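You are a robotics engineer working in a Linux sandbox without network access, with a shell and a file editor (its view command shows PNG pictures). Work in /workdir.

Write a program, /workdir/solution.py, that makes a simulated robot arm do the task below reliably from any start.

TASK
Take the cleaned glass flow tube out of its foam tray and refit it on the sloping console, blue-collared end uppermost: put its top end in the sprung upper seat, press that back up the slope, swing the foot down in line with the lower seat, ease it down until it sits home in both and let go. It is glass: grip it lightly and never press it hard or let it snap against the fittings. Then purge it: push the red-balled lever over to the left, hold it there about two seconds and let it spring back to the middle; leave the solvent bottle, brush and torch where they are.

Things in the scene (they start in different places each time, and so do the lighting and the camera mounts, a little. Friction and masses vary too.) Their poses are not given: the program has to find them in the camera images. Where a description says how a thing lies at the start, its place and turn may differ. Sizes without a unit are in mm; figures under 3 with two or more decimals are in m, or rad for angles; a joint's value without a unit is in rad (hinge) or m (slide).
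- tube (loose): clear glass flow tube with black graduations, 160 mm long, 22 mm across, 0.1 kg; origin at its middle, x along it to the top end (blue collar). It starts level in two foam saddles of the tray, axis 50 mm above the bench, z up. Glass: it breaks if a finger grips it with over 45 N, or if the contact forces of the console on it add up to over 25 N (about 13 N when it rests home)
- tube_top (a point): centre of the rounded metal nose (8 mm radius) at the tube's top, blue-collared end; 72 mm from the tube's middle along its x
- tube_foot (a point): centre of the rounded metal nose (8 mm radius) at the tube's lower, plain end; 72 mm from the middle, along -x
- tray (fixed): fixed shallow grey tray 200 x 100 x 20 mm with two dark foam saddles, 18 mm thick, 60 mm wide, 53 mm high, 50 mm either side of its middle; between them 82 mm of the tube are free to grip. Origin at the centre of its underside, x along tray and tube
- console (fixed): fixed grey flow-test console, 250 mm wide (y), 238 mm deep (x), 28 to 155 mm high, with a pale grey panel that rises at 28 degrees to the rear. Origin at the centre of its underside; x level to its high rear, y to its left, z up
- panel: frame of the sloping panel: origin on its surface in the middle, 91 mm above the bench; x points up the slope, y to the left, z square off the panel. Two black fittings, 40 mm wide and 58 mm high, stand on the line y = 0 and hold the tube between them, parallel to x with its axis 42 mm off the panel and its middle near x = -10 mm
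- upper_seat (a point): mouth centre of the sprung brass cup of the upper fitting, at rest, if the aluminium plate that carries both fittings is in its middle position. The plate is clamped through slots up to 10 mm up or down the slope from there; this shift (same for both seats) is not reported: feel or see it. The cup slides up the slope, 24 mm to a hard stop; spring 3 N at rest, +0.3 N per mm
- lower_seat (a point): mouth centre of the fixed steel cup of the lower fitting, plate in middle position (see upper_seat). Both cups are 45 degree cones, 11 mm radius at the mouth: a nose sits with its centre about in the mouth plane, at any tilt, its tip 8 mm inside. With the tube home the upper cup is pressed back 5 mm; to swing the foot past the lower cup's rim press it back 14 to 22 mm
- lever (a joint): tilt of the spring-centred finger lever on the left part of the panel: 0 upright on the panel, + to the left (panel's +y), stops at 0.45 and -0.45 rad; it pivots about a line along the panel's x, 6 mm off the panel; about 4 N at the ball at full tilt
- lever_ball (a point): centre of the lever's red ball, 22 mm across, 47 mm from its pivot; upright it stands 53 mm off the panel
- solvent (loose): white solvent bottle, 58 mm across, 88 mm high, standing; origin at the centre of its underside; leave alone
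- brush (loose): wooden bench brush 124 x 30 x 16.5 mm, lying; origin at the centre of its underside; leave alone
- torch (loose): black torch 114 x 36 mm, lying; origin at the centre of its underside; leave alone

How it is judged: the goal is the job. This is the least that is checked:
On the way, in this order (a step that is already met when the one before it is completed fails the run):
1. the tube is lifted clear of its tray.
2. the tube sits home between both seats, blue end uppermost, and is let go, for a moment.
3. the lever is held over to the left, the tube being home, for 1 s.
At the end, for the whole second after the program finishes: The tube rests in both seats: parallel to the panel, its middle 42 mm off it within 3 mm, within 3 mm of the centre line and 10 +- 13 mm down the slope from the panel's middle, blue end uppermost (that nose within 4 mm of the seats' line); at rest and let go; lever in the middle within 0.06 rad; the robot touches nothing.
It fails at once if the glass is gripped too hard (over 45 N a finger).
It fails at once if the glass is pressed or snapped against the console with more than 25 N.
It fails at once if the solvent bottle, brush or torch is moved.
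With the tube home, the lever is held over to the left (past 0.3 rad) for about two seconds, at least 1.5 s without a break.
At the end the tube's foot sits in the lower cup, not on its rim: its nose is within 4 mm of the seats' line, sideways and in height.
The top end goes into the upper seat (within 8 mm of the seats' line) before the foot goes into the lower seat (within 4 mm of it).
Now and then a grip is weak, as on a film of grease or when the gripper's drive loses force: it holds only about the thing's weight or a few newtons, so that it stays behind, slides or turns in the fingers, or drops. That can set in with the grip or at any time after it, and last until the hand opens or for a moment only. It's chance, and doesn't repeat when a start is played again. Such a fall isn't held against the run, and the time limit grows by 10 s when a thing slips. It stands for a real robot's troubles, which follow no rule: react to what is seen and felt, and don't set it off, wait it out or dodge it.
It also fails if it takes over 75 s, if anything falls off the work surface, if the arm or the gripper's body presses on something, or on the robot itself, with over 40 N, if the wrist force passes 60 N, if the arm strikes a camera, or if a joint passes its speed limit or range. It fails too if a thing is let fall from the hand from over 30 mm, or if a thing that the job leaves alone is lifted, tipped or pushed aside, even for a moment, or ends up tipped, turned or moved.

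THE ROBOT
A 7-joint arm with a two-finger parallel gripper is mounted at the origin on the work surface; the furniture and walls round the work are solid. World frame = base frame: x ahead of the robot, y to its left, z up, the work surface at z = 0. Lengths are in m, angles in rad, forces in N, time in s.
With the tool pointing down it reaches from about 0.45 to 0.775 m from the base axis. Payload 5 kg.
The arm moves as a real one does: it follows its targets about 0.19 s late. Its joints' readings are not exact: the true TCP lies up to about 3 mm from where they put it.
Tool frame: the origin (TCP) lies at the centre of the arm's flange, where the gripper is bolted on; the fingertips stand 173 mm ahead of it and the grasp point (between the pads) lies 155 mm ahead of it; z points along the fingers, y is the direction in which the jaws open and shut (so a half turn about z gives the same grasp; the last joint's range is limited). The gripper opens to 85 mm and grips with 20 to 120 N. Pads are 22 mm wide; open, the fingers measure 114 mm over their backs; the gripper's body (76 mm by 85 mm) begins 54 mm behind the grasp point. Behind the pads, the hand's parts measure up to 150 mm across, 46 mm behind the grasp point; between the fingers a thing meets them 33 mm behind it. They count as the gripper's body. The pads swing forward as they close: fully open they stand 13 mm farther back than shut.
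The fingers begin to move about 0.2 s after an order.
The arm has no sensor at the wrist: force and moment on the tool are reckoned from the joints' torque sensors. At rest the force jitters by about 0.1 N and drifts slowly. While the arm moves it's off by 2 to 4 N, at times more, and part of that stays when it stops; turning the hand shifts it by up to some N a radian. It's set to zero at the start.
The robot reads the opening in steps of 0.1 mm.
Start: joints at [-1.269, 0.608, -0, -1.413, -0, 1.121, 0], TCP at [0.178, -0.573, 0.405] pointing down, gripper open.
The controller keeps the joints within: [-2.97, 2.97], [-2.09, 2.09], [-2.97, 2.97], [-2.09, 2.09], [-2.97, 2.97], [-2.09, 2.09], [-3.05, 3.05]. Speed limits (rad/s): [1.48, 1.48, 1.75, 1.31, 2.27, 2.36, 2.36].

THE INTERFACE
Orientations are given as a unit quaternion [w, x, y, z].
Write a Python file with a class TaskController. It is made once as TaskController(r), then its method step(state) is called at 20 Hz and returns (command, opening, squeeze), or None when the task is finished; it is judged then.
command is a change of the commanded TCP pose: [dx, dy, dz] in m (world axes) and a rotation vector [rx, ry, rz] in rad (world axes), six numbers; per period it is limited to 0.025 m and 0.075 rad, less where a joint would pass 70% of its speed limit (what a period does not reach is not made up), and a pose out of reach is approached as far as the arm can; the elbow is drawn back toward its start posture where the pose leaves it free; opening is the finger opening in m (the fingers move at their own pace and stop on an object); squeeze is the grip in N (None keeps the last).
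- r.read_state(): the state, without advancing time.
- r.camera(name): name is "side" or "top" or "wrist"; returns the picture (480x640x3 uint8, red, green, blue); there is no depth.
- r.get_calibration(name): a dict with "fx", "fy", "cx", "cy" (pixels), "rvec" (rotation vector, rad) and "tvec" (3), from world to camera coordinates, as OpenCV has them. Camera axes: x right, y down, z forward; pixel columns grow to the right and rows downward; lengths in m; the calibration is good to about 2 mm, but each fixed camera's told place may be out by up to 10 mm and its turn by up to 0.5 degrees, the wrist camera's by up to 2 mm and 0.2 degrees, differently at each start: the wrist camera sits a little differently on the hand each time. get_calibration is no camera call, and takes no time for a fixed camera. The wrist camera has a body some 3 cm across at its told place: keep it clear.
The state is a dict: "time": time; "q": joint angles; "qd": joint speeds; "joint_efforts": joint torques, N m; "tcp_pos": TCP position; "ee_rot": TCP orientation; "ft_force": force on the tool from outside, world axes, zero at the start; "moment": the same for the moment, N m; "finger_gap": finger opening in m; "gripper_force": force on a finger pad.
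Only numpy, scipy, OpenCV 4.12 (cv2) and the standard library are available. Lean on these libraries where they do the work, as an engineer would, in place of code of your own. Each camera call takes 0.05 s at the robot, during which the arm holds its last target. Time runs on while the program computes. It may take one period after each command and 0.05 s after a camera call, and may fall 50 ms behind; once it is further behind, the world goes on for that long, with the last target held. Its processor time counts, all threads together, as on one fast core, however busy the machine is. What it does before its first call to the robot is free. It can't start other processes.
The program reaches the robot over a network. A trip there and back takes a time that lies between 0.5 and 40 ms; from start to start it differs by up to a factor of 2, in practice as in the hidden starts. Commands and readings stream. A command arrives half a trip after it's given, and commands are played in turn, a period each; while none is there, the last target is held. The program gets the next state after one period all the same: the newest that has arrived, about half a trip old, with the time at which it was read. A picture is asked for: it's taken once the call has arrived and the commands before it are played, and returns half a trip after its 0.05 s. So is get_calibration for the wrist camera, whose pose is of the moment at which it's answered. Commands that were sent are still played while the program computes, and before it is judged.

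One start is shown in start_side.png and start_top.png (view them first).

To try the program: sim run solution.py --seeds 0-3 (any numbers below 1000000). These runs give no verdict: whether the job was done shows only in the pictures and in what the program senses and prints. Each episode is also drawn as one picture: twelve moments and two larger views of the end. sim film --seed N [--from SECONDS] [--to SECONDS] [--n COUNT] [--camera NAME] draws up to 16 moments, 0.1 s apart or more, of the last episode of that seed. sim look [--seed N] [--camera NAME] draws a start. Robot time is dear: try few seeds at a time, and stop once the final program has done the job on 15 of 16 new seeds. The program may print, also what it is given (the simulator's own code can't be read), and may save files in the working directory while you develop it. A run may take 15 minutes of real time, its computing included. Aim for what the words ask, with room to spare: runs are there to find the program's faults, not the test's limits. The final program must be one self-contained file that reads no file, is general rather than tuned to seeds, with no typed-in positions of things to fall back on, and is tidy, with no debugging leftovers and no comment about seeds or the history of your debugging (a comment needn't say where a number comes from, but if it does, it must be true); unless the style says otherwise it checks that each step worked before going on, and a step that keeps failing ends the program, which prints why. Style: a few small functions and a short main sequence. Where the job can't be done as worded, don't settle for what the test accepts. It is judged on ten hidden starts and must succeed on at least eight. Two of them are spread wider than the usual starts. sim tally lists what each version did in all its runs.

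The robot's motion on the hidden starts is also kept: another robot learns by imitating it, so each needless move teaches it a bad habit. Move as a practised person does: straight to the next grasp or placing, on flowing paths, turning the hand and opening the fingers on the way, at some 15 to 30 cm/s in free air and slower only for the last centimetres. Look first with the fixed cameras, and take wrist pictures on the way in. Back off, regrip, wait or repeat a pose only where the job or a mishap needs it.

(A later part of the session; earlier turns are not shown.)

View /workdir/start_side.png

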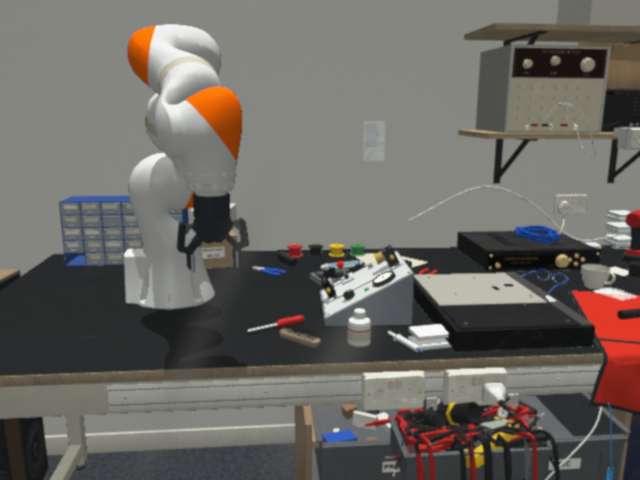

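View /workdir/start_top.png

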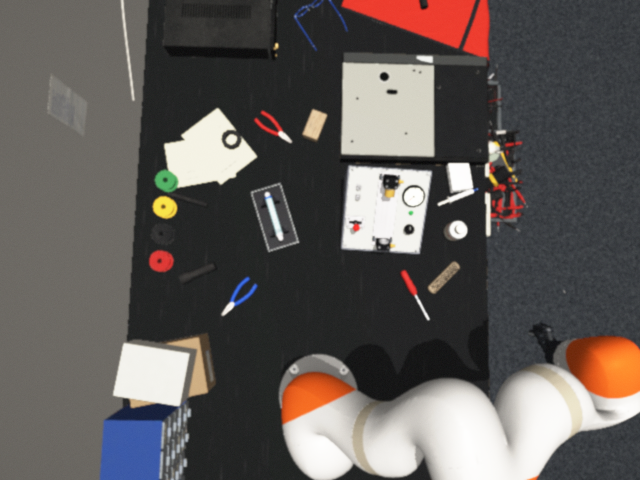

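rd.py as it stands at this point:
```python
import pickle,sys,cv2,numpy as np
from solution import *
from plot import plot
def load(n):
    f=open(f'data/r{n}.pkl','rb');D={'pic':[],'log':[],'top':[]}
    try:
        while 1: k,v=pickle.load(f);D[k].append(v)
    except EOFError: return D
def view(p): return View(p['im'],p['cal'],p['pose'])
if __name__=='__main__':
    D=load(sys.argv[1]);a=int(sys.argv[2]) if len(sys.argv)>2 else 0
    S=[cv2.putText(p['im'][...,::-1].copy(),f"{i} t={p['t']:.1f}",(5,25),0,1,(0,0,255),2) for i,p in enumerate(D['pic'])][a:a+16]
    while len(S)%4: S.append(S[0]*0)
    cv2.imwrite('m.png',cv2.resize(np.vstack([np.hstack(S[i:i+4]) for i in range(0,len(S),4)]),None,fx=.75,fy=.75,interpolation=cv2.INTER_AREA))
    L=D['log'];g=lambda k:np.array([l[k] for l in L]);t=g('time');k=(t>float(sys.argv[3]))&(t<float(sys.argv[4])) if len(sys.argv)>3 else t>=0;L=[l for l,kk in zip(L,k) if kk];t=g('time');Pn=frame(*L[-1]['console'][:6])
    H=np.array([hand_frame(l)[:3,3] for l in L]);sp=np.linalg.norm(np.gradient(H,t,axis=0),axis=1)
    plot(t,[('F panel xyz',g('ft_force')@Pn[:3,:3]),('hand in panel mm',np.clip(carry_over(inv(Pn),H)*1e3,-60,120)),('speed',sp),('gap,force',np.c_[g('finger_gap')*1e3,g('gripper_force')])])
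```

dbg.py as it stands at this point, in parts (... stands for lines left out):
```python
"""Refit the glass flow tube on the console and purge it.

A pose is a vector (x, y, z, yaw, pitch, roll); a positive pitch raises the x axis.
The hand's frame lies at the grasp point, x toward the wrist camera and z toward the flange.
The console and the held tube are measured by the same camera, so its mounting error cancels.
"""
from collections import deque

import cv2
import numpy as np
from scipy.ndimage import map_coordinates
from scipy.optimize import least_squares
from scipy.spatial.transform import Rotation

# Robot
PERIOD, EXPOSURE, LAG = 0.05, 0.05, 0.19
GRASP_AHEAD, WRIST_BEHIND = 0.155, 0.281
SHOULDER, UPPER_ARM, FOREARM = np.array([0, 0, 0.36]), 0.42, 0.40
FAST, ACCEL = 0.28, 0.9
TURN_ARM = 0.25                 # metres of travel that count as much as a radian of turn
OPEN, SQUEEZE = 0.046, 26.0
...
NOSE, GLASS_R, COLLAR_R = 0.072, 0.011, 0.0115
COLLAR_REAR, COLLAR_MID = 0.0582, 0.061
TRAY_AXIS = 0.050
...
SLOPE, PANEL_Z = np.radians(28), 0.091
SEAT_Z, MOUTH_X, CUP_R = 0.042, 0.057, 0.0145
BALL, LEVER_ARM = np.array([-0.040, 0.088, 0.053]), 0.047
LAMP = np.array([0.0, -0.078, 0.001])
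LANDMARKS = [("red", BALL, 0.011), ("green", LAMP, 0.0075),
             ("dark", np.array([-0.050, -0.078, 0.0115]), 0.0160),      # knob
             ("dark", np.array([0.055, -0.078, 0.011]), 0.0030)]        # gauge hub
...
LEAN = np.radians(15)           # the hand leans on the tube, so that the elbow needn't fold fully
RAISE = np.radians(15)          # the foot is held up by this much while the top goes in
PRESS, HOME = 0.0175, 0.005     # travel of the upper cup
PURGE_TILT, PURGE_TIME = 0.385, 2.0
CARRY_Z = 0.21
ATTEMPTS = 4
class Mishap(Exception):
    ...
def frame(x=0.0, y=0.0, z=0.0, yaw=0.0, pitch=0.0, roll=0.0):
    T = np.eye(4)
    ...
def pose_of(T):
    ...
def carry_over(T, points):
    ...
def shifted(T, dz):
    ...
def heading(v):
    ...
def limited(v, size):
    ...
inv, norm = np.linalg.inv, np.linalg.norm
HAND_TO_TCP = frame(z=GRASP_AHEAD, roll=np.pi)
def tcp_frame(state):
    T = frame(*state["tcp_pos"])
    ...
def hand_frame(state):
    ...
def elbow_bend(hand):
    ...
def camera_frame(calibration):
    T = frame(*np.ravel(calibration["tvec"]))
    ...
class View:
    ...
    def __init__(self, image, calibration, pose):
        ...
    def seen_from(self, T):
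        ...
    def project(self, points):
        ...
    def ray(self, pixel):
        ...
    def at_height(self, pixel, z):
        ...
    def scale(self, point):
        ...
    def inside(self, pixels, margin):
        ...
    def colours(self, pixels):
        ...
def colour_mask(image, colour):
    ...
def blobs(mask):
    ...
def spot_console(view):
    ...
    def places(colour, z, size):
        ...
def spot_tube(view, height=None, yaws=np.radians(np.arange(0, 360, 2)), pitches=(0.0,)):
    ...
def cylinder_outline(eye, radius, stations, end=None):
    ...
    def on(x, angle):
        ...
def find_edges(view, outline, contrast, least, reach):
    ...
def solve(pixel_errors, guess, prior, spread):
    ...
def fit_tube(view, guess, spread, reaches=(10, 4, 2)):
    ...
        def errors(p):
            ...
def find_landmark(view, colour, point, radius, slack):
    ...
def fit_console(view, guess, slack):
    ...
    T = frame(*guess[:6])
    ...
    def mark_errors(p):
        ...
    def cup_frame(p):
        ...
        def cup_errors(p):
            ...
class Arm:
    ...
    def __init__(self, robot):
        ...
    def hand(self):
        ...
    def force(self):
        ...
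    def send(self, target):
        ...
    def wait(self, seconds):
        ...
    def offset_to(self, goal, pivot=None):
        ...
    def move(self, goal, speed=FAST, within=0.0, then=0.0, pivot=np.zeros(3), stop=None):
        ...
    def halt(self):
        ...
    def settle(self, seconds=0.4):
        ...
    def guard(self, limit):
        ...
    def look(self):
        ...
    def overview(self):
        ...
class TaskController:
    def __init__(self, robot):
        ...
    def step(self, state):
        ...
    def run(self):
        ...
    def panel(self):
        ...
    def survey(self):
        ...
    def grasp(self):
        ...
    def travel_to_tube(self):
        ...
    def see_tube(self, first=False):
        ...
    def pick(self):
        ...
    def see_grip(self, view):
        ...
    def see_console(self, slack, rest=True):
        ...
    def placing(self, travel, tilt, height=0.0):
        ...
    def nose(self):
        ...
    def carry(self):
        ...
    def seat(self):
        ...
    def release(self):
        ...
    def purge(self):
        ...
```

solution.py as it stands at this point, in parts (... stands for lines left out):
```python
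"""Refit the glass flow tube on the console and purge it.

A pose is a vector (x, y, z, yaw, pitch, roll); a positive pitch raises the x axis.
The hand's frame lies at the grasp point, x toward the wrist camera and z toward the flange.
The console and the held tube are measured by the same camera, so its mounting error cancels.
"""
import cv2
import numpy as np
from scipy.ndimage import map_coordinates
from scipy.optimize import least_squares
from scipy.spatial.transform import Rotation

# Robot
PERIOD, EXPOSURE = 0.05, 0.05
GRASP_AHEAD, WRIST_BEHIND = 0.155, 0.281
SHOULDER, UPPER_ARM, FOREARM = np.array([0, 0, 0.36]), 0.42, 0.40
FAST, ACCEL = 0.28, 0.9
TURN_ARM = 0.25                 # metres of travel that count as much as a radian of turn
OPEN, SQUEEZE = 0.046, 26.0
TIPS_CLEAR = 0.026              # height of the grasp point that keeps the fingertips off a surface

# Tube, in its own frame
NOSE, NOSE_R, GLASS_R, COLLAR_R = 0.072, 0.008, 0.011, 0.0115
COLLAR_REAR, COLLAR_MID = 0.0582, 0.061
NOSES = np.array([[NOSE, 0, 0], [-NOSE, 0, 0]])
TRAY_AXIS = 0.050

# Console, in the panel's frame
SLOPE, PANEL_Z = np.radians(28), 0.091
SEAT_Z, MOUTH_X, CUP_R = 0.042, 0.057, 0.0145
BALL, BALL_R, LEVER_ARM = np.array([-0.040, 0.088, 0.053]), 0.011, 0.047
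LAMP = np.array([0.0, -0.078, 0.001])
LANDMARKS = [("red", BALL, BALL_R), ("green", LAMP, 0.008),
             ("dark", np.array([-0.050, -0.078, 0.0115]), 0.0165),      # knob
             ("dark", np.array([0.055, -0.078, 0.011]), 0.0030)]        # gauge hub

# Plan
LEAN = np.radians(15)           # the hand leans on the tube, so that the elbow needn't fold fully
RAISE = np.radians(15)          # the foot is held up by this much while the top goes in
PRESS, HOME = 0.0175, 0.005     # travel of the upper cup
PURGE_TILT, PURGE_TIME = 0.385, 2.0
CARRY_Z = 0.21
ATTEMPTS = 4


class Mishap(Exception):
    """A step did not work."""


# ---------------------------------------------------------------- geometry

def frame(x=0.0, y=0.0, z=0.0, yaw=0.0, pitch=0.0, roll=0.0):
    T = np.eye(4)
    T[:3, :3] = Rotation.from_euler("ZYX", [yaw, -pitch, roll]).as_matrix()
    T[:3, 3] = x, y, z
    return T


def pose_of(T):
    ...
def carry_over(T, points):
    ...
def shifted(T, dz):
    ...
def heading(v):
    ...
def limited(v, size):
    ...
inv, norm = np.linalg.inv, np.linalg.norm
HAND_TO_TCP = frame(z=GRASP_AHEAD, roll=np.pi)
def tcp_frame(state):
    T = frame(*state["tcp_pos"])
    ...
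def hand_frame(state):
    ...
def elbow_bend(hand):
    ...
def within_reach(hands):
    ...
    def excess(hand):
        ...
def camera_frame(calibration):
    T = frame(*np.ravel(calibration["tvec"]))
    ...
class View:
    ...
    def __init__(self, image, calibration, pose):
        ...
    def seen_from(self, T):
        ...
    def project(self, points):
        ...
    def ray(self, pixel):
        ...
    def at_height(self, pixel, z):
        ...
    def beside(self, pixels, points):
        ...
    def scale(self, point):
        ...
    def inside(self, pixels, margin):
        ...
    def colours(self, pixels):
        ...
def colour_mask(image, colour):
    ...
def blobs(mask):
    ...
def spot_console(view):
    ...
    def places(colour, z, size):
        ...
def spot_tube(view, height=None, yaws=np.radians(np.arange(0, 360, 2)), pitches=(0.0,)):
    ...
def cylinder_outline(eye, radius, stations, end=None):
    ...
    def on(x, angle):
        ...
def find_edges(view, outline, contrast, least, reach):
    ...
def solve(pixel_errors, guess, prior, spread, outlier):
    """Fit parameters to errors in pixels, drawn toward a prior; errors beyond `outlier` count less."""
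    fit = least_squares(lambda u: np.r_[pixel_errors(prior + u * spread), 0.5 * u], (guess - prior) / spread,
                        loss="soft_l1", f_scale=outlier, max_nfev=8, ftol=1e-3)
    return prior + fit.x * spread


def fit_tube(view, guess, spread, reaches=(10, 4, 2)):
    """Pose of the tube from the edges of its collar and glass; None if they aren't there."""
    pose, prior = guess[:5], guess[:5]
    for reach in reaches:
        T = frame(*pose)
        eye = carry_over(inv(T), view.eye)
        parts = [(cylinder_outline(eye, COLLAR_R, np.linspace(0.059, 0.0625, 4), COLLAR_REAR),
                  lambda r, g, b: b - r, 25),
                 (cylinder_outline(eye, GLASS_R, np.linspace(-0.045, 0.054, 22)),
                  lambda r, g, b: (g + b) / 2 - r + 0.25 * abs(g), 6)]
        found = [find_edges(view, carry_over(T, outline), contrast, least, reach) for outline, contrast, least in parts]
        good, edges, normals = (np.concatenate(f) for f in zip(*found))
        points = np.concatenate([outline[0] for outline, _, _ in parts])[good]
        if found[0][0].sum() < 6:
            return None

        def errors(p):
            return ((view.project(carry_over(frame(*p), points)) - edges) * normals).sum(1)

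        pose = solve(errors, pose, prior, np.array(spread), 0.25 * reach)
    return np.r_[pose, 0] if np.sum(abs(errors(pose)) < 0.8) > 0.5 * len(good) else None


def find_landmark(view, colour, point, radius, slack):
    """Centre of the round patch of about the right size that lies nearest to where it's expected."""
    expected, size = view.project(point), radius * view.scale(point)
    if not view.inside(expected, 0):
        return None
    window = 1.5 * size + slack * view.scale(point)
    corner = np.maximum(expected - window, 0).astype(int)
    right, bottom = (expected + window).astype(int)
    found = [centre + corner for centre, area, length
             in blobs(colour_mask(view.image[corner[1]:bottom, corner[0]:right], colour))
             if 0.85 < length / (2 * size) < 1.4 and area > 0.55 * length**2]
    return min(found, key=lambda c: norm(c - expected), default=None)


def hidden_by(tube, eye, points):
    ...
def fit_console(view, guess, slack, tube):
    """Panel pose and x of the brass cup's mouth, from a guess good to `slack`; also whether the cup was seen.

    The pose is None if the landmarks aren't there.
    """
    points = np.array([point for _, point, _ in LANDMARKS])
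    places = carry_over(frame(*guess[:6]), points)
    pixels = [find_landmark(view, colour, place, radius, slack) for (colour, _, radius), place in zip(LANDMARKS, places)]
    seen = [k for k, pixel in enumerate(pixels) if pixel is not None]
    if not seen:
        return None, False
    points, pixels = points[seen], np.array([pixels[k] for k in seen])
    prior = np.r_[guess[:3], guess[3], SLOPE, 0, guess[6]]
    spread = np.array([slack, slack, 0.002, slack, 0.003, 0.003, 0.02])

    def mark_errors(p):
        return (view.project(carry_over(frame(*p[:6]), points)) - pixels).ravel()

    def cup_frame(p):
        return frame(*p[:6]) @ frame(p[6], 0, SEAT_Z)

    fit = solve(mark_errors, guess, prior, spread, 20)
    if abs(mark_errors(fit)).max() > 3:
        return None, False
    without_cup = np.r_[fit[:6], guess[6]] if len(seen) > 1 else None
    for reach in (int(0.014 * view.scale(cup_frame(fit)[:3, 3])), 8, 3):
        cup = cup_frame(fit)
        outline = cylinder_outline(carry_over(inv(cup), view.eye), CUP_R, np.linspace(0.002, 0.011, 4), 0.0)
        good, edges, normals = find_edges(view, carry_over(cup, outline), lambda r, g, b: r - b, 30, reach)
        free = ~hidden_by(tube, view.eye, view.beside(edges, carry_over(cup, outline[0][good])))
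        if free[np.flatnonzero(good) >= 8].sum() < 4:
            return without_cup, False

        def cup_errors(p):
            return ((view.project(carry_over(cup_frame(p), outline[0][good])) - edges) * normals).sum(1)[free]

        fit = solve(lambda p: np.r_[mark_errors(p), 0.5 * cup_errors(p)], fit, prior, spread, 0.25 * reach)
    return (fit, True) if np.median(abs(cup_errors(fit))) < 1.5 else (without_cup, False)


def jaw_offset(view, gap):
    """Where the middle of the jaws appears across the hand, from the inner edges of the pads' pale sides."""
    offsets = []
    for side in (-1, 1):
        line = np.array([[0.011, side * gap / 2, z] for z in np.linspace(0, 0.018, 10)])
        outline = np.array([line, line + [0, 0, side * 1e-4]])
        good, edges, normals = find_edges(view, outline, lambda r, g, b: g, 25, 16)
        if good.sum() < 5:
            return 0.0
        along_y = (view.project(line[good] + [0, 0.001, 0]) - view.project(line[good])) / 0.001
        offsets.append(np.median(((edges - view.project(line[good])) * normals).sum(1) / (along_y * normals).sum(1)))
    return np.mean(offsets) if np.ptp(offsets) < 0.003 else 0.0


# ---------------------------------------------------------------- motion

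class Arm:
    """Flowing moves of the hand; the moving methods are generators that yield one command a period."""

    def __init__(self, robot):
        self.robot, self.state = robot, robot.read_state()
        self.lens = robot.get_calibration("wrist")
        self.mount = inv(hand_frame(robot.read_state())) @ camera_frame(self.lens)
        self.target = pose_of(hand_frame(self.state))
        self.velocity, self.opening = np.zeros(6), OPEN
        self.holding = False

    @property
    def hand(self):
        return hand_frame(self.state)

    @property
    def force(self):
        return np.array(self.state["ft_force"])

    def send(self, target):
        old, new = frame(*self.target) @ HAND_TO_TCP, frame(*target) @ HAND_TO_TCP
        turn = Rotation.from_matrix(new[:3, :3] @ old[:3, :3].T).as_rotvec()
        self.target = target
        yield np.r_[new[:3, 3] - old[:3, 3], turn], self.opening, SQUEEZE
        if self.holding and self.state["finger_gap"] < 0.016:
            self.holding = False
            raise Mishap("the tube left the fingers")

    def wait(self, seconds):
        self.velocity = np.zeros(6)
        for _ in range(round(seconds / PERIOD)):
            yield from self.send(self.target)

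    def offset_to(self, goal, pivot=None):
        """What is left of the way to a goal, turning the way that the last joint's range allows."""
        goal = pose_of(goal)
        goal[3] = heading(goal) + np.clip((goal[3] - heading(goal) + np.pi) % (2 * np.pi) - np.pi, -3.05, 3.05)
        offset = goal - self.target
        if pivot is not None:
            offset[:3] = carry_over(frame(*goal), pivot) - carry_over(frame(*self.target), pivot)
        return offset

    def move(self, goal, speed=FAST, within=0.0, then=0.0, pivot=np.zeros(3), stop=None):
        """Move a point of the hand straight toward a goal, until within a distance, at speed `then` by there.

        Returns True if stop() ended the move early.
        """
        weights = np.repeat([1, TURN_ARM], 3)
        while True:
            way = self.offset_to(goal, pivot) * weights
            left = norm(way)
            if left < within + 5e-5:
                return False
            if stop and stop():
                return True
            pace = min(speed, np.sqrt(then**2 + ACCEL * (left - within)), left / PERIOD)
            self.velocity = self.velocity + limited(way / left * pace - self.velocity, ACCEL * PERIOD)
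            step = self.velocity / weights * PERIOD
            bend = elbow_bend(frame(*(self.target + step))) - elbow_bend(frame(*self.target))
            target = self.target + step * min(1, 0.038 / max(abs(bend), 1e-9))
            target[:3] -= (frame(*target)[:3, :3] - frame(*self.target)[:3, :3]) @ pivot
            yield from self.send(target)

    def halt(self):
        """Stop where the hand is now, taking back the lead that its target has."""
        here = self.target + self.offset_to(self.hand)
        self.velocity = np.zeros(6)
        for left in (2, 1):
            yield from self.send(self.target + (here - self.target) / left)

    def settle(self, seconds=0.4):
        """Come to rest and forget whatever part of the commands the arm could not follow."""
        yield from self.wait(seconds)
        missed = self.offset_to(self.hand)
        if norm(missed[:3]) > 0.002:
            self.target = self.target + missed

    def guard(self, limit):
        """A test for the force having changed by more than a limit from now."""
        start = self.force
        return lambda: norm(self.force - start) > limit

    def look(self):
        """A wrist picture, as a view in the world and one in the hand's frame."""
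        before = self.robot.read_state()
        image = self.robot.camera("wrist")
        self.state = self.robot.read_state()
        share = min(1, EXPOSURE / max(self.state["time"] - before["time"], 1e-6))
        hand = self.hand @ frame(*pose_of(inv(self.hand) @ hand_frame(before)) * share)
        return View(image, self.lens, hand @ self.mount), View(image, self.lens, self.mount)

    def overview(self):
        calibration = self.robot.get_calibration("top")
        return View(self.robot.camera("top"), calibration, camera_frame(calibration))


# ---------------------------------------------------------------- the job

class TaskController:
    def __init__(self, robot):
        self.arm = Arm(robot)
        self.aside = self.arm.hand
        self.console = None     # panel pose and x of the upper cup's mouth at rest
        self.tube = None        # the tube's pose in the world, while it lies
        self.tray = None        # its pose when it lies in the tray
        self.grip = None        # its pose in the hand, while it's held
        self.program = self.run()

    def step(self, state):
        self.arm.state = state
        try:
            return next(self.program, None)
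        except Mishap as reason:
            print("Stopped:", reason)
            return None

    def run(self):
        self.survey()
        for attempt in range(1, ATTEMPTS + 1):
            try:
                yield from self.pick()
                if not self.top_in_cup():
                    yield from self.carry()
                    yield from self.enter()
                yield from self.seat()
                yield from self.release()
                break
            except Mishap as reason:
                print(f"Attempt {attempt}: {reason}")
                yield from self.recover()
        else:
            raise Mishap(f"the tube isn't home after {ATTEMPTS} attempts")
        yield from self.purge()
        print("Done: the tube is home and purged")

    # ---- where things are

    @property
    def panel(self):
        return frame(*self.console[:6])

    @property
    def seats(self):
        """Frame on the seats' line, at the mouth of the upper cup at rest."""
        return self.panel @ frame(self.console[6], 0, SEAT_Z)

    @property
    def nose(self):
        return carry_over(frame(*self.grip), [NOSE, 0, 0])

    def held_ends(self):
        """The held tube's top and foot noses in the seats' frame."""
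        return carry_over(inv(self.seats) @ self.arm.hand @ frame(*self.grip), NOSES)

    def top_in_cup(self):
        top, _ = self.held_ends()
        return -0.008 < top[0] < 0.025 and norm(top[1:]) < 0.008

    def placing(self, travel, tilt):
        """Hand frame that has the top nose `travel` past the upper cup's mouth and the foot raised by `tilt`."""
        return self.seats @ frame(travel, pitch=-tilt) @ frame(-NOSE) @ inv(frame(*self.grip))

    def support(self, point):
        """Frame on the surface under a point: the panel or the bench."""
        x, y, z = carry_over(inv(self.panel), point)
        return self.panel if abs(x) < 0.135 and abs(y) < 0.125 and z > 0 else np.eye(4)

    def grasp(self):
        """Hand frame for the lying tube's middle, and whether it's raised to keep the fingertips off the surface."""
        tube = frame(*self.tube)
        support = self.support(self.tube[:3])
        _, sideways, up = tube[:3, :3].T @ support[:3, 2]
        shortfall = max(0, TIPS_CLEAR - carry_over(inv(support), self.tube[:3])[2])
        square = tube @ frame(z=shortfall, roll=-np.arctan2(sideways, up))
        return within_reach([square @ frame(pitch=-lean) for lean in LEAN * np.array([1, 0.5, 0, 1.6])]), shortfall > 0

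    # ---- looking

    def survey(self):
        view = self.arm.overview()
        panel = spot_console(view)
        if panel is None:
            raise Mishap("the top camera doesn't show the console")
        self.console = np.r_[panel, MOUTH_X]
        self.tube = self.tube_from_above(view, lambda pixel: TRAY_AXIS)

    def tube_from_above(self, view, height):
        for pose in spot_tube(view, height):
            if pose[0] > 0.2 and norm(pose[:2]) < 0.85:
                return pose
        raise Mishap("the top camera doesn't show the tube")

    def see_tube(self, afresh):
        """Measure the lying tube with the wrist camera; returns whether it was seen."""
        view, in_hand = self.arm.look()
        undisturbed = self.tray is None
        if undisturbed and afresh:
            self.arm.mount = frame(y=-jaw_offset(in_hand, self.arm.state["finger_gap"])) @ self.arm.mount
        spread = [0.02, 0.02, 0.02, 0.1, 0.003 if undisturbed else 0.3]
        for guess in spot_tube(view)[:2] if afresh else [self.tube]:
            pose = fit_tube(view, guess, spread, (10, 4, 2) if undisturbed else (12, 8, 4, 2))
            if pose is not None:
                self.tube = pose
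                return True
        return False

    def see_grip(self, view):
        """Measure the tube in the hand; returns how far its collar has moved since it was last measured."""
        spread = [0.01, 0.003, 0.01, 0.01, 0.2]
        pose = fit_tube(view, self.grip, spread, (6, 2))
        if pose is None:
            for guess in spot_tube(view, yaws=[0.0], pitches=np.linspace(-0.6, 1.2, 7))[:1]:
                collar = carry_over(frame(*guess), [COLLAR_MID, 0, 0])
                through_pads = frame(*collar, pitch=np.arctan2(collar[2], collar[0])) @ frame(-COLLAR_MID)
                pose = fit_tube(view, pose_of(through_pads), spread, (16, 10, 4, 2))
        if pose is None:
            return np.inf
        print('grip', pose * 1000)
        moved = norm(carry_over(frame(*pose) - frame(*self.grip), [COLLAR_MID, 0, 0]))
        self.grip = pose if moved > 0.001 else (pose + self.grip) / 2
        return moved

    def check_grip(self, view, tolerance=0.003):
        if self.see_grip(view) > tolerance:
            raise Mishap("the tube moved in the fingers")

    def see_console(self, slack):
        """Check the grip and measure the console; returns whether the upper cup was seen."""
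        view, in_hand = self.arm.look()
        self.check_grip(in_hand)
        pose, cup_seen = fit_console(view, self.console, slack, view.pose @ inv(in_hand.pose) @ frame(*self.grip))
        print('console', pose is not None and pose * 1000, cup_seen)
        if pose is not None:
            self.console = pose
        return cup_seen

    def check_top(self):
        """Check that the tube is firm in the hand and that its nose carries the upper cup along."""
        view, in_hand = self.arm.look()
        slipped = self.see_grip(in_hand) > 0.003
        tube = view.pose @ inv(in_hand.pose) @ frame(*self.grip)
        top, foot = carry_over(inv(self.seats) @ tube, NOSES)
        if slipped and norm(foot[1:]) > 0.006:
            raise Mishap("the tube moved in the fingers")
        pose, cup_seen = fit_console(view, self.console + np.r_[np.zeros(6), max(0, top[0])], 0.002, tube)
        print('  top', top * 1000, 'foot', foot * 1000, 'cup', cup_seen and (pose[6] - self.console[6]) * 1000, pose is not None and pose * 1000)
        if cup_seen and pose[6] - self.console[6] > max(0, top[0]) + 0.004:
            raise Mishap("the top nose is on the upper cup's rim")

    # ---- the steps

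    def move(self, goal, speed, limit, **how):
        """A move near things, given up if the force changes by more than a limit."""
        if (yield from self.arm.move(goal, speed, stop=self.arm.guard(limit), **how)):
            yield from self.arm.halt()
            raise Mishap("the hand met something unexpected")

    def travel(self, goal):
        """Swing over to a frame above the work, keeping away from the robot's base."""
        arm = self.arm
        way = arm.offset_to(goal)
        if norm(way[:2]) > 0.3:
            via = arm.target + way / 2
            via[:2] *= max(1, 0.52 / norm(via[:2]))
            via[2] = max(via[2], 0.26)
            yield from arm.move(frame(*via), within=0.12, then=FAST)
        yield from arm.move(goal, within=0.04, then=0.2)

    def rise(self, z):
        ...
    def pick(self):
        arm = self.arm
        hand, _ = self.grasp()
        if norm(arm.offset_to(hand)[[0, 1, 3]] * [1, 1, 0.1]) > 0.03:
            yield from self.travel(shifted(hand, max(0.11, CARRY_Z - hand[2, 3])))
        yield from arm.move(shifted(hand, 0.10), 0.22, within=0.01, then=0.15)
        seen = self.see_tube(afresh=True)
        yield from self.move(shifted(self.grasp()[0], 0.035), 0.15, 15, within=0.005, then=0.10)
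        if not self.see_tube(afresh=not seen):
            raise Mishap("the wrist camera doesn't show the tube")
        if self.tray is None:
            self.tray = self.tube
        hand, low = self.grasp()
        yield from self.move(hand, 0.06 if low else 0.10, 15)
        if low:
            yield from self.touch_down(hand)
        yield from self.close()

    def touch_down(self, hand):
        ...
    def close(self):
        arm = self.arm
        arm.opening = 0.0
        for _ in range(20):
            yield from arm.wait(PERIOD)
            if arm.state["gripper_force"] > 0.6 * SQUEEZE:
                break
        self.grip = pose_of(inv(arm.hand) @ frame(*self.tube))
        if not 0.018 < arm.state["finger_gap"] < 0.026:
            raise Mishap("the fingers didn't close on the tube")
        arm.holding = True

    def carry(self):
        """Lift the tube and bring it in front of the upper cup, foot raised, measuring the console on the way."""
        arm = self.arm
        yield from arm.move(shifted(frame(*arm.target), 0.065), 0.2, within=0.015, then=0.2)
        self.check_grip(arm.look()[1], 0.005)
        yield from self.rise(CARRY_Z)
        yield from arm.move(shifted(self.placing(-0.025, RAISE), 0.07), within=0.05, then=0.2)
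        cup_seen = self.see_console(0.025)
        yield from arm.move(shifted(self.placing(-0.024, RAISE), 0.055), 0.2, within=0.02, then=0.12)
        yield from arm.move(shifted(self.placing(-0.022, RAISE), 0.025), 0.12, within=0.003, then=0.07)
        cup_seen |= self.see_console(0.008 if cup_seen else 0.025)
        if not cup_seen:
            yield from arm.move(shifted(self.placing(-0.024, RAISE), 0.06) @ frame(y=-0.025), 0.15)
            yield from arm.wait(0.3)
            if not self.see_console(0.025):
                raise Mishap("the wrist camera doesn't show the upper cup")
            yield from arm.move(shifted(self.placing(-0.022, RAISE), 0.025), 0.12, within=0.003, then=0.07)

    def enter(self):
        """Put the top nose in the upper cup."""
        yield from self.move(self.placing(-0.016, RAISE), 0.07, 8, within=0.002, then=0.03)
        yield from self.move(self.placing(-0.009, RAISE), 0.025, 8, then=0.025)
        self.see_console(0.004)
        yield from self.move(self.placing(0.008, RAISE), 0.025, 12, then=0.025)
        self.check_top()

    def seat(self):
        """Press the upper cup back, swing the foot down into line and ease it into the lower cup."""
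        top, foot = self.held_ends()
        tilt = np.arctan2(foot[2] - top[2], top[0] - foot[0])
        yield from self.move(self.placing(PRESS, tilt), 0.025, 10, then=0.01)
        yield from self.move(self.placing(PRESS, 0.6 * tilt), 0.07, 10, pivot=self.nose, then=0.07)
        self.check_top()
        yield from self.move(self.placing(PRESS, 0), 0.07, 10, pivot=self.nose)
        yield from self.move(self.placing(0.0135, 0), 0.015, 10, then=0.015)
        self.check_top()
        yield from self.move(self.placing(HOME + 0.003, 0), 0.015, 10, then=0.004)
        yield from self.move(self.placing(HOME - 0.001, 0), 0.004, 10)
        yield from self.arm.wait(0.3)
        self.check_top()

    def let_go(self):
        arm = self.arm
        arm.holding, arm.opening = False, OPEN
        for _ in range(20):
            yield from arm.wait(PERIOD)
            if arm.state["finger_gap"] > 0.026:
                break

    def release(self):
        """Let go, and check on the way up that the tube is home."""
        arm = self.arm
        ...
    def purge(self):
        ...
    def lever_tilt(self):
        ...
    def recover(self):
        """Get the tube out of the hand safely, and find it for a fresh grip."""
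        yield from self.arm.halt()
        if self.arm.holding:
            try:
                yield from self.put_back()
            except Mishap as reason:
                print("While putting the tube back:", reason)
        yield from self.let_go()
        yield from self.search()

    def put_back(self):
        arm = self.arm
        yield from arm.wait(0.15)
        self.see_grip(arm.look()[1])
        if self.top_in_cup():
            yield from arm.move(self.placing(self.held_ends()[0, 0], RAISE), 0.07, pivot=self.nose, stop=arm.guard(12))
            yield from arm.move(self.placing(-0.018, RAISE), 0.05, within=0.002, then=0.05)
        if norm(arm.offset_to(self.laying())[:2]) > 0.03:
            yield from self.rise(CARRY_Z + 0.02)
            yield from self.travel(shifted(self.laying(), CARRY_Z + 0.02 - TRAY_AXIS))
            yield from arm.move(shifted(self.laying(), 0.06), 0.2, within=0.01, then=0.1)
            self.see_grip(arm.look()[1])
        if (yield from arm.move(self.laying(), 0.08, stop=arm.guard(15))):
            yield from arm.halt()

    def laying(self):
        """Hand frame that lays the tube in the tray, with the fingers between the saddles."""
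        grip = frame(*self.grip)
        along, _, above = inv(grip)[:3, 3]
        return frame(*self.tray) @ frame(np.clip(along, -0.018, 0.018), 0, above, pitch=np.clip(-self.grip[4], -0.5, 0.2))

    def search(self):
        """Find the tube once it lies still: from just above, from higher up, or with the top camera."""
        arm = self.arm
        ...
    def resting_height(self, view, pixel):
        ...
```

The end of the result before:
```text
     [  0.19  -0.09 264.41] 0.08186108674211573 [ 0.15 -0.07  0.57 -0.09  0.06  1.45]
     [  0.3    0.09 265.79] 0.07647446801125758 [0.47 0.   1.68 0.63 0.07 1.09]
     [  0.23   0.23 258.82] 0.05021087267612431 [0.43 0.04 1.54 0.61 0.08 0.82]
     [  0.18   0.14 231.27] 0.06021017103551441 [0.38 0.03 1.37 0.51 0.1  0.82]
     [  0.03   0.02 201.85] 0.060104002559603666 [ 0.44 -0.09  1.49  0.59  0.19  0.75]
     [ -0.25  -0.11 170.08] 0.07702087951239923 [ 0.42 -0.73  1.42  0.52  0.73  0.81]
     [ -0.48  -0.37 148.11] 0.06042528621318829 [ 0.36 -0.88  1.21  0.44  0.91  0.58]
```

```bash
cd /workdir; python3 -c "
from rd import *
L=load(1)['log']
for l in L:
    if 4.2<l['time']<6 or 8.1<l['time']<8.7 or 16.3<l['time']<16.8: print(round(l['time'],2),round(l['gripper_force'],1),round(l['finger_gap']*1e3,1),end=' | ')
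"; sim tally
```

```text
4.22 0.0 46.0 | 4.27 0.0 46.0 | 4.32 0.0 42.5 | 4.37 0.0 35.2 | 4.42 0.0 27.7 | 4.47 28.2 21.1 | 4.52 27.1 21.1 | 4.57 26.7 21.1 | 4.62 26.3 21.1 | 4.67 26.3 21.1 | 4.72 26.3 21.1 | 4.77 26.3 21.1 | 4.82 26.3 21.1 | 4.93 20.2 21.2 | 4.98 19.9 21.3 | 5.03 19.9 21.3 | 5.08 19.9 21.3 | 5.13 19.9 21.3 | 5.18 19.9 21.3 | 5.23 19.9 21.3 | 5.28 19.9 21.3 | 5.33 19.9 21.3 | 5.38 19.9 21.3 | 5.43 19.9 21.3 | 5.48 19.9 21.3 | 5.53 19.9 21.3 | 5.58 19.9 21.3 | 5.63 19.9 21.3 | 5.68 19.9 21.3 | 5.73 19.9 21.3 | 5.78 19.9 21.3 | 5.83 19.9 21.3 | 5.88 19.9 21.3 | 5.93 19.9 21.3 | 5.98 19.9 21.3 | 8.15 19.9 21.3 | 8.2 19.9 21.3 | 8.25 19.9 21.3 | 8.3 19.9 21.3 | 8.35 19.7 21.3 | 8.4 19.6 21.3 | 8.45 19.4 21.3 | 8.5 26.7 21.0 | 8.55 26.6 21.0 | 8.6 26.6 21.0 | 16.38 26.4 21.1 | 16.43 26.4 21.1 | 16.48 26.4 21.1 | 16.53 13.6 21.5 | 16.58 9.8 21.6 | 16.63 29.1 20.9 | 16.68 29.1 20.9 | 16.73 29.1 20.9 | 16.78 29.1 20.9 | version 1, probe.py: 1 runs, on seeds 0; peak wrist force 0 N, highest fall 0 mm, largest shift of a thing to be left alone 0 mm
version 2, probe.py: 1 runs, on seeds 0; peak wrist force 63 N, highest fall 0 mm, largest shift of a thing to be left alone 0 mm
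version 3, probe.py: 1 runs, on seeds 0; peak wrist force 2 N, highest fall 0 mm, largest shift of a thing to be left alone 0 mm
version 4, dev.py: 1 runs, on seeds 0; peak wrist force 14 N, highest fall 0 mm, largest shift of a thing to be left alone 0 mm
version 5, dev.py: 1 runs, on seeds 0; peak wrist force 54 N, highest fall 6 mm, largest shift of a thing to be left alone 0 mm
The program as it stands hasn't run.
```

```bash
cd /workdir; cat > t8.py <<'E'
from rd import *
np.set_printoptions(precision=3,suppress=True,linewidth=200)
L=load(1)['log'];t=np.array([l['time'] for l in L]);H=np.array([hand_frame(l)[:3,3] for l in L]);C=np.array([l['target'][:3] for l in L])
def model(p):
    tt=np.arange(0,t[-1]+1,.002);k=np.searchsorted(t,tt,'right')-1;prev=np.r_[H[:1],C[:-1]]
    c=prev[k]+(C[k]-prev[k])*np.clip((tt-t[k])/.05,0,1)[:,None]
    from scipy.signal import lfilter
    a=np.exp(-.002/p[1]);y=lfilter([1-a],[1,-a],c-H[0],axis=0)+H[0]
    return np.array([np.interp(t-p[0],tt,y[:,i]) for i in range(3)]).T
s=least_squares(lambda p:(model(p)-H).ravel()*1e3,[.08,.1],diff_step=.01,loss='soft_l1');e=np.linalg.norm(model(s.x)-H,axis=1)*1e3;print(s.x,np.percentile(e,[50,90,99,100]))
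sp=np.linalg.norm(np.gradient(H,t,axis=0),axis=1)
plot(t,[('err',(model(s.x)-H)*1e3),('sp',sp)])
E
python3 t8.py
```

View /workdir/m2.png

```text
[0.09  0.113] [ 0.516  1.107  4.814 38.77 ]
```

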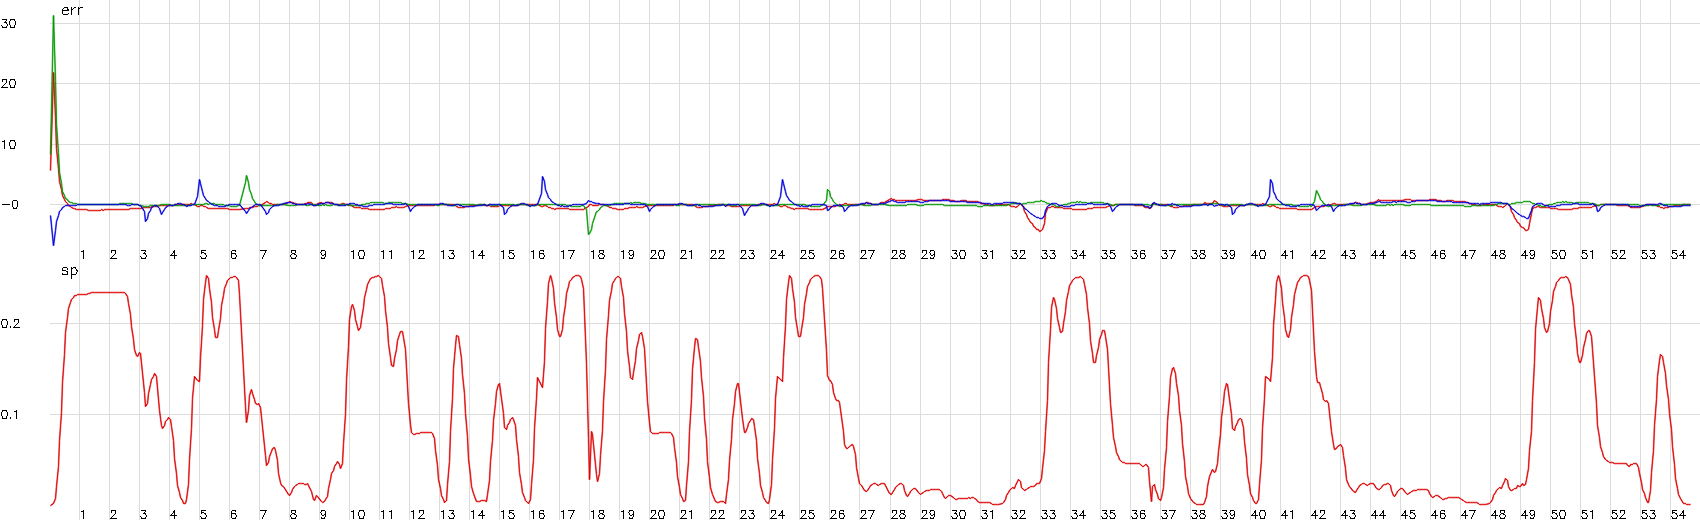

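```bash
cd /workdir; python3 - <<'E'
s=open('solution.py').read()
def rep(a,b):
    global s
    assert s.count(a)==1,(s.count(a),a); s=s.replace(a,b)
def between(a,b,new):
    global s
    i=s.index(a);j=s.index(b,i);s=s[:i]+new+s[j:]
rep("import cv2\n","from collections import deque\n\nimport cv2\n")
rep("from scipy.optimize import least_squares\n","from scipy.optimize import least_squares\nfrom scipy.signal import find_peaks\n")
rep("import map_coordinates","import gaussian_filter1d, map_coordinates")
rep("TRAY_AXIS = 0.050","GRADUATION_TOP, GRADUATION_STEP = 0.0495, 0.005\nTRAY_AXIS = 0.050")
rep("0.057, 0.0145","0.057, 0.0148")
between("def fit_tube(","def find_landmark",'''def find_graduations(view, tube):
    """The graduations along the top of the tube: their places on it, and their pixels."""
    xs = np.arange(-0.053, 0.053, 5e-5)
    pixels = view.project(carry_over(tube, np.c_[xs, 0 * xs, 0 * xs + GLASS_R]))
    shade = gaussian_filter1d(view.colours(pixels)[1], 5)
    dark = find_peaks(-shade, prominence=12, wlen=60)[0]
    marks = GRADUATION_TOP + GRADUATION_STEP * np.round((xs[dark] - GRADUATION_TOP) / GRADUATION_STEP)
    keep = abs(marks - xs[dark]) < 0.0018
    return np.c_[marks, 0 * marks, 0 * marks + GLASS_R][keep], pixels[dark][keep]


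def fit_tube(view, guess, spread, reaches=(10, 4, 2)):
    """Pose of the tube from the edges of its collar and glass, and its graduations if they face up; or None."""
    pose, prior, spread = guess[:5], guess[:5], np.array(spread)
    for reach in reaches:
        T = frame(*pose)
        eye = carry_over(inv(T), view.eye)
        parts = [(cylinder_outline(eye, COLLAR_R, np.linspace(0.059, 0.0625, 4), COLLAR_REAR),
                  lambda r, g, b: b - r, 25),
                 (cylinder_outline(eye, GLASS_R, np.linspace(-0.045, 0.054, 22)),
                  lambda r, g, b: (g + b) / 2 - r + 0.25 * abs(g), 6)]
        found = [find_edges(view, carry_over(T, outline), contrast, least, reach) for outline, contrast, least in parts]
        good, edges, normals = (np.concatenate(f) for f in zip(*found))
        points = np.concatenate([outline[0] for outline, _, _ in parts])[good]
        if found[0][0].sum() < 6:
            return None

        def edge_errors(p):
            return ((view.project(carry_over(frame(*p), points)) - edges) * normals).sum(1)

        pose = solve(edge_errors, pose, prior, spread, 0.25 * reach)
    if np.sum(abs(edge_errors(pose)) < 0.9) < 0.5 * len(good):
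        return None
    marks, pixels = find_graduations(view, frame(*pose))
    if len(marks) >= 10:
        along = (pixels[-1] - pixels[0]) / norm(pixels[-1] - pixels[0])

        def mark_errors(p):
            return (view.project(carry_over(frame(*p), marks)) - pixels) @ along

        finer = solve(lambda p: np.r_[0.5 * edge_errors(p), 4 * mark_errors(p)], pose, prior, spread, 1.5)
        if np.median(abs(mark_errors(finer))) < 0.2 and np.median(abs(edge_errors(finer))) < 1:
            pose = finer
    return np.r_[pose, 0]


''')
rep("        self.holding = False\n\n    @property","        self.holding = False\n        self.trail = deque([self.target[:3]], maxlen=10)\n\n    @property")
rep("        self.target = target\n        yield","        self.target = target\n        self.trail.append(target[:3])\n        yield")
rep('''    def guard(self''','''    def keep_on_course(self):
        """Settle if the hand isn't on the path it was sent along, as after meeting a joint's limit."""
        if norm(self.trail - self.hand[:3, 3], axis=1).min() > 0.0025 + norm(self.velocity) * PERIOD / 2:
            print('OFF COURSE')
            yield from self.settle()

    def guard(self''')
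rep("        self.grip = None        # its pose in the hand, while it's held\n","        self.grip = None        # its pose in the hand, while it's held\n        self.first_grip = None  # the same when the fingers closed\n")
between("    def see_grip(","    # ---- the steps",'''    def see_grip(self, view):
        """Measure the tube in the hand; returns whether it's still about where it was gripped."""
        spread = [0.01, 0.003, 0.01, 0.01, 0.2]
        pose = fit_tube(view, self.grip, spread, (6, 2))
        if pose is None:
            for guess in spot_tube(view, yaws=[0.0], pitches=np.linspace(-0.6, 1.2, 7))[:1]:
                collar = carry_over(frame(*guess), [COLLAR_MID, 0, 0])
                through_pads = frame(*collar, pitch=np.arctan2(collar[2], collar[0])) @ frame(-COLLAR_MID)
                pose = fit_tube(view, pose_of(through_pads), spread, (16, 10, 4, 2))
        if pose is None:
            return False
        print('grip', pose * 1000)
        self.grip = pose
        return norm((pose - self.first_grip)[:3]) < 0.007 and abs(pose[4] - self.first_grip[4]) < 0.2

    def look_at_console(self):
        """A wrist picture, the held tube's frame at that moment, and whether the grip is still good."""
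        view, in_hand = self.arm.look()
        firm = self.see_grip(in_hand)
        return view, view.pose @ inv(in_hand.pose) @ frame(*self.grip), firm

    def see_console(self, slack):
        """Check the grip and measure the console; returns whether the upper cup was seen."""
        view, tube, firm = self.look_at_console()
        require(firm, "the tube slipped in the fingers")
        pose, cup_seen = fit_console(view, self.console, slack, tube)
        print('console', pose is not None and pose * 1000, cup_seen)
        if pose is not None:
            self.console = pose
        return cup_seen

    def check_top(self):
        """Check the grip, and that the top nose carries the upper cup along; returns both noses in the seats' frame.

        The cup turns the tube in the fingers until its nose is centred, which shows the seats' true height.
        """
        view, tube, firm = self.look_at_console()
        top, foot = carry_over(inv(self.seats) @ tube, NOSES)
        require(firm or norm(foot[1:]) < IN_MOUTH, "the tube slipped in the fingers")
        travel = max(0, top[0])
        pose, cup_seen = fit_console(view, self.console + np.r_[np.zeros(6), travel], 0.002, tube)
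        print('  top', top * 1000, 'foot', foot * 1000, 'cup', cup_seen and (pose[6] - self.console[6]) * 1000, pose is not None and pose * 1000, self.arm.force @ self.panel[:3, :3])
        require(not cup_seen or pose[6] - self.console[6] < travel + 0.004, "the top nose is on the upper cup's rim")
        sideways = carry_over(inv(self.panel), carry_over(frame(*pose[:6]), [pose[6], 0, SEAT_Z]))[1] if cup_seen else 0
        height = np.clip(top[2], -0.002, 0.002) if travel > 0.001 else 0
        self.console[:3] += self.panel[:3, :3] @ [0, sideways, height]
        return carry_over(inv(self.seats) @ tube, NOSES)

''')
rep('''    """A step did not work."""
''','''    """A step did not work."""


def require(condition, otherwise):
    if not condition:
        raise Mishap(otherwise)
''')
rep("PURGE_TILT, PURGE_TIME","IN_MOUTH = 0.008                # a nose this near the seats' line is led in by its cup\nPURGE_TILT, PURGE_TIME")
rep("norm(top[1:]) < 0.008","norm(top[1:]) < IN_MOUTH")
rep('''        if self.tray is None:
            self.tray = self.tube
''','''        yield from arm.keep_on_course()
        if self.tray is None:
            self.tray = self.tube
''')
rep("        self.grip = pose_of(inv(arm.hand) @ frame(*self.tube))","        self.grip = self.first_grip = pose_of(inv(arm.hand) @ frame(*self.tube))")
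rep("        self.check_grip(arm.look()[1], 0.005)",'        require(self.see_grip(arm.look()[1]), "the tube slipped in the fingers")')
between("    def enter(","    def let_go",'''    def enter(self):
        """Put the top nose in the upper cup, foot raised."""
        yield from self.move(self.placing(-0.016, RAISE), 0.07, 8, within=0.002, then=0.03)
        yield from self.move(self.placing(-0.009, RAISE), 0.03, 8, then=0.03)
        self.see_console(0.004)
        yield from self.arm.keep_on_course()
        yield from self.move(self.placing(0.010, RAISE), 0.03, 12, then=0.03)

    def seat(self):
        """Press the upper cup back, swing the foot down into line and ease it into the lower cup."""
        arm = self.arm
        top, foot = self.check_top()
        tilt = np.arctan2(foot[2] - top[2], top[0] - foot[0])
        for _ in range(3):
            yield from self.move(self.placing(PRESS, tilt), 0.03, 10, then=0.015)
            yield from self.move(self.placing(PRESS, 0.8 * tilt), 0.08, 10, pivot=self.nose, then=0.08)
            top, foot = self.check_top()
            if top[0] > PRESS - 0.004:
                break
        else:
            raise Mishap("the upper cup isn't pressed back")
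        yield from self.feel(self.placing(PRESS, 0), 0.08, 8, pivot=self.nose)
        yield from self.feel(self.placing(PRESS - 0.002, 0), 0.013, 8, then=0.013)
        top, foot = self.check_top()
        require(norm(foot[1:]) < IN_MOUTH, "the foot isn't in line with the lower cup")
        if top[0] > HOME + 0.002 and not (yield from self.feel(self.placing(HOME + 0.002, 0), 0.013, 8, then=0.004)):
            yield from arm.move(self.placing(HOME - 0.002, 0), 0.004, stop=arm.guard(3.5))

''')
between("    def move(self, goal, speed, limit","    def travel",'''    def feel(self, goal, speed, limit, **how):
        """A move near things that ends if the force changes by more than a limit; returns whether it did."""
        met = yield from self.arm.move(goal, speed, stop=self.arm.guard(limit), **how)
        if met:
            print('MET', self.arm.state['time'])
            yield from self.arm.halt()
        return met

    def move(self, goal, speed, limit, **how):
        require(not (yield from self.feel(goal, speed, limit, **how)), "the hand met something unexpected")

''')
rep("        yield from self.arm.halt()\n        if self.arm.holding:","        if self.arm.holding:")
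between("    def put_back(","    def laying",'''    def put_back(self):
        """Return the tube to the tray, unless both its ends are in the cups."""
        arm = self.arm
        yield from arm.wait(0.25)
        self.see_grip(arm.look()[1])
        if self.top_in_cup():
            top, foot = self.held_ends()
            if norm(foot[1:]) < IN_MOUTH:
                return
            yield from self.move(self.placing(top[0], RAISE), 0.07, 12, pivot=self.nose)
            yield from self.move(self.placing(-0.018, RAISE), 0.04, 16, within=0.002, then=0.04)
        if norm(arm.offset_to(self.laying())[:2]) > 0.03:
            yield from self.rise(CARRY_Z + 0.02)
            yield from self.travel(shifted(self.laying(), CARRY_Z + 0.02 - TRAY_AXIS))
            yield from arm.move(shifted(self.laying(), 0.06), 0.2, within=0.01, then=0.1)
            self.see_grip(arm.look()[1])
        yield from self.feel(self.laying(), 0.08, 15)

''')
rep("np.clip(-self.grip[4], -0.5, 0.2))","np.clip(-self.grip[4], -0.6, 0.2))")
open('solution.py','w').write(s)
E
cat > t9.py <<'E'
from rd import *
import time
np.set_printoptions(precision=1,suppress=True,linewidth=200)
D=load(1);con=np.r_[.587,.168,.095,-.238,SLOPE,0,.048];g=np.array([0,0,0,0,.26,0])
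for i in (19,20,21,22,23,24,25,26):
    q=D['pic'][i];t=time.process_time();g=fit_tube(View(q['im'],q['cal'],q['mount']),g,[.01,.003,.01,.01,.2],(6,2));t1=time.process_time()-t;tube=q['pose']@inv(q['mount'])@frame(*g)
    if i==19: print(g*1e3);continue
    top=carry_over(inv(frame(*con[:6])@frame(con[6],0,SEAT_Z))@tube,NOSES)
    r,ok=fit_console(view(q),con+np.r_[np.zeros(6),max(0,top[0,0])],.004,tube);print(i,g*1e3,r*1e3,ok,(carry_over(inv(frame(*r[:6])@frame(r[6],0,SEAT_Z))@tube,NOSES)*1e3).ravel(),round(t1,3),round(time.process_time()-t,3))
    if i<23:con=r
E
OMP_NUM_THREADS=1 python3 t9.py
```

```text
[  0.1  -0.    0.2   0.8 258.2   0. ]
Traceback (most recent call last):
  File "/workdir/t9.py", line 9, in <module>
    r,ok=fit_console(view(q),con+np.r_[np.zeros(6),max(0,top[0,0])],.004,tube);print(i,g*1e3,r*1e3,ok,(carry_over(inv(frame(*r[:6])@frame(r[6],0,SEAT_Z))@tube,NOSES)*1e3).ravel(),round(t1,3),round(time.process_time()-t,3))
                                                                                             ~^~~~
TypeError: unsupported operand type(s) for *: 'NoneType' and 'float'
```

```bash
cd /workdir; sed -i 's/\]),.004,tube)/]),.025 if i==20 else .006 if i==21 else .004,tube)/' t9.py; OMP_NUM_THREADS=1 python3 t9.py; python3 - <<'E'
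from rd import *
D=load(1);T=frame(.587,.168,.095,-.238,SLOPE)
for i in range(20,27):
    v=view(D['pic'][i])
    for sl in (.002,.004,.008,.025): print(i,sl,[None if (p:=find_landmark(v,c,carry_over(T,q),r,sl)) is None else (p-v.project(carry_over(T,q))).round(1).tolist() for c,q,r in LANDMARKS])
E
```

```text
[  0.1  -0.    0.2   0.8 258.2   0. ]
20 0.002 [None, None, None, [1.6, -0.0]]
20 0.004 [None, None, None, [1.6, -0.0]]
20 0.008 [None, None, None, [1.6, -0.1]]
20 0.025 [None, None, None, [1.6, -0.0]]
21 0.002 [[-0.4, -1.3], [-0.5, -1.4], [0.4, -1.0], None]
21 0.004 [[-0.4, -1.3], [-0.5, -1.4], [0.4, -1.0], None]
21 0.008 [[-0.4, -1.3], [-0.5, -1.4], [0.4, -1.0], None]
21 0.025 [[-0.4, -1.3], [-0.5, -1.4], [0.4, -1.0], None]
22 0.002 [[-1.0, -0.9], [-0.8, -1.0], [0.5, -0.8], None]
22 0.004 [[-1.0, -0.9], [-0.8, -1.0], [0.5, -0.8], None]
22 0.008 [[-1.0, -0.9], [-0.8, -1.0], [0.5, -0.8], None]
22 0.025 [[-1.0, -0.9], [-0.8, -1.0], [0.5, -0.9], None]
23 0.002 [[-1.0, -1.5], [-0.4, -1.5], [0.6, -1.4], None]
23 0.004 [[-1.0, -1.5], [-0.4, -1.5], [0.6, -1.4], None]
23 0.008 [[-1.0, -1.5], [-0.4, -1.5], [0.6, -1.4], None]
23 0.025 [[-1.0, -1.5], [-0.4, -1.5], [0.6, -1.4], None]
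24 0.002 [[-0.7, -1.1], [-1.0, -0.8], [-0.1, -0.8], [-1.0, 0.4]]
24 0.004 [[-0.7, -1.1], [-1.0, -0.8], [-0.1, -0.8], [-1.0, 0.4]]
24 0.008 [[-0.7, -1.1], [-1.0, -0.8], [-0.1, -0.8], [-1.0, 0.4]]
24 0.025 [[-0.7, -1.1], [-1.0, -0.8], [-0.1, -0.8], [-1.0, 0.4]]
25 0.002 [None, [-3.8, 0.1], None, [-4.1, 2.1]]
25 0.004 [None, [-3.8, 0.1], None, [-4.1, 2.1]]
25 0.008 [None, [-3.8, 0.1], None, [-4.1, 2.1]]
25 0.025 [None, [-3.8, 0.1], None, [-4.1, 2.0]]
26 0.002 [None, [-4.1, 0.9], None, [-4.6, 3.1]]
26 0.004 [None, [-4.1, 0.9], None, [-4.6, 3.1]]
26 0.008 [None, [-4.1, 0.9], None, [-4.6, 3.1]]
26 0.025 [None, [-4.1, 0.9], None, [-4.6, 3.1]]
Traceback (most recent call last):
  File "/workdir/t9.py", line 9, in <module>
    r,ok=fit_console(view(q),con+np.r_[np.zeros(6),max(0,top[0,0])],.004,tube);print(i,g*1e3,r*1e3,ok,(carry_over(inv(frame(*r[:6])@frame(r[6],0,SEAT_Z))@tube,NOSES)*1e3).ravel(),round(t1,3),round(time.process_time()-t,3))
                                                                                             ~^~~~
TypeError: unsupported operand type(s) for *: 'NoneType' and 'float'
```

```bash
cd /workdir; sed -e 's/^        if free\[np/        print(reach,fit*1e3,good.astype(int),free.sum())\n&/' -e 's/^    return (fit, True)/    print(cup_errors(fit))\n&/' solution.py > dbg.py; sed 's/^import time/import time\nfrom dbg import */' t9.py > t10.py; python3 t10.py
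```

```text
[  0.1  -0.    0.2   0.8 258.2   0. ]
48 [ 587.   167.4   95.  -238.   488.7    0.    75.5] [0 0 0 0 0 0 0 0 0 0 0 0 0 0 0 0 0 0 0 0 0 0 0 0] 0
Traceback (most recent call last):
  File "/workdir/t10.py", line 10, in <module>
    r,ok=fit_console(view(q),con+np.r_[np.zeros(6),max(0,top[0,0])],.004,tube);print(i,g*1e3,r*1e3,ok,(carry_over(inv(frame(*r[:6])@frame(r[6],0,SEAT_Z))@tube,NOSES)*1e3).ravel(),round(t1,3),round(time.process_time()-t,3))
                                                                                             ~^~~~
TypeError: unsupported operand type(s) for *: 'NoneType' and 'float'
```

```bash
cd /workdir; sed -i 's/max(0,top\[0,0\])/max(0,top[0,0])*(i>22)/' t9.py; OMP_NUM_THREADS=1 python3 t9.py
```

```text
[  0.1  -0.    0.2   0.8 258.2   0. ]
20 [  0.1  -0.    0.2   0.5 257.6   0. ] [ 587.   167.4   94.4 -238.3  489.    -0.2   48.7] True [  27.   -66.9   59.3 -108.5  -85.6  104.4] 0.023 0.059
21 [  0.1  -0.    0.2   0.1 257.3   0. ] [ 587.5  168.    94.8 -237.7  487.8    0.    47.9] True [   0.5   -8.1   40.  -138.3  -11.6   78.1] 0.023 0.058
22 [  0.1  -0.    0.2   0.4 258.2   0. ] [ 587.4  168.1   95.  -238.1  488.1    0.2   48. ] True [ -11.9   -0.2    2.2 -151.2   -0.4   39. ] 0.022 0.063
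23 [ -0.   -0.1  -0.    0.7 228.6   0. ] [ 587.6  168.    95.1 -238.   488.6   -0.1   52.6] True [  -1.4   -0.    -0.8 -139.6   -0.1   39.7] 0.025 0.065
24 [ -0.2  -0.   -0.2   2.  199.2   0. ] [ 587.2  168.2   94.7 -238.8  489.7   -0.    66.2] True [  -1.1   -0.    -0.8 -140.8   -0.4   34.4] 0.024 0.064
25 [ -0.6  -0.   -0.4  10.4 165.7   0. ] [ 587.2  168.8   93.8 -239.9  491.6   -1.3   64.4] True [  -0.5   -0.    -0.4 -144.4   -1.6    4.4] 0.025 0.062
26 [ -0.6  -0.   -0.5  12.4 145.6   0. ] [ 587.   168.8   93.6 -240.5  489.9    0.5   54.6] False [   1.2   -0.1    0.6 -142.7   -0.7    2.9] 0.024 0.052
```

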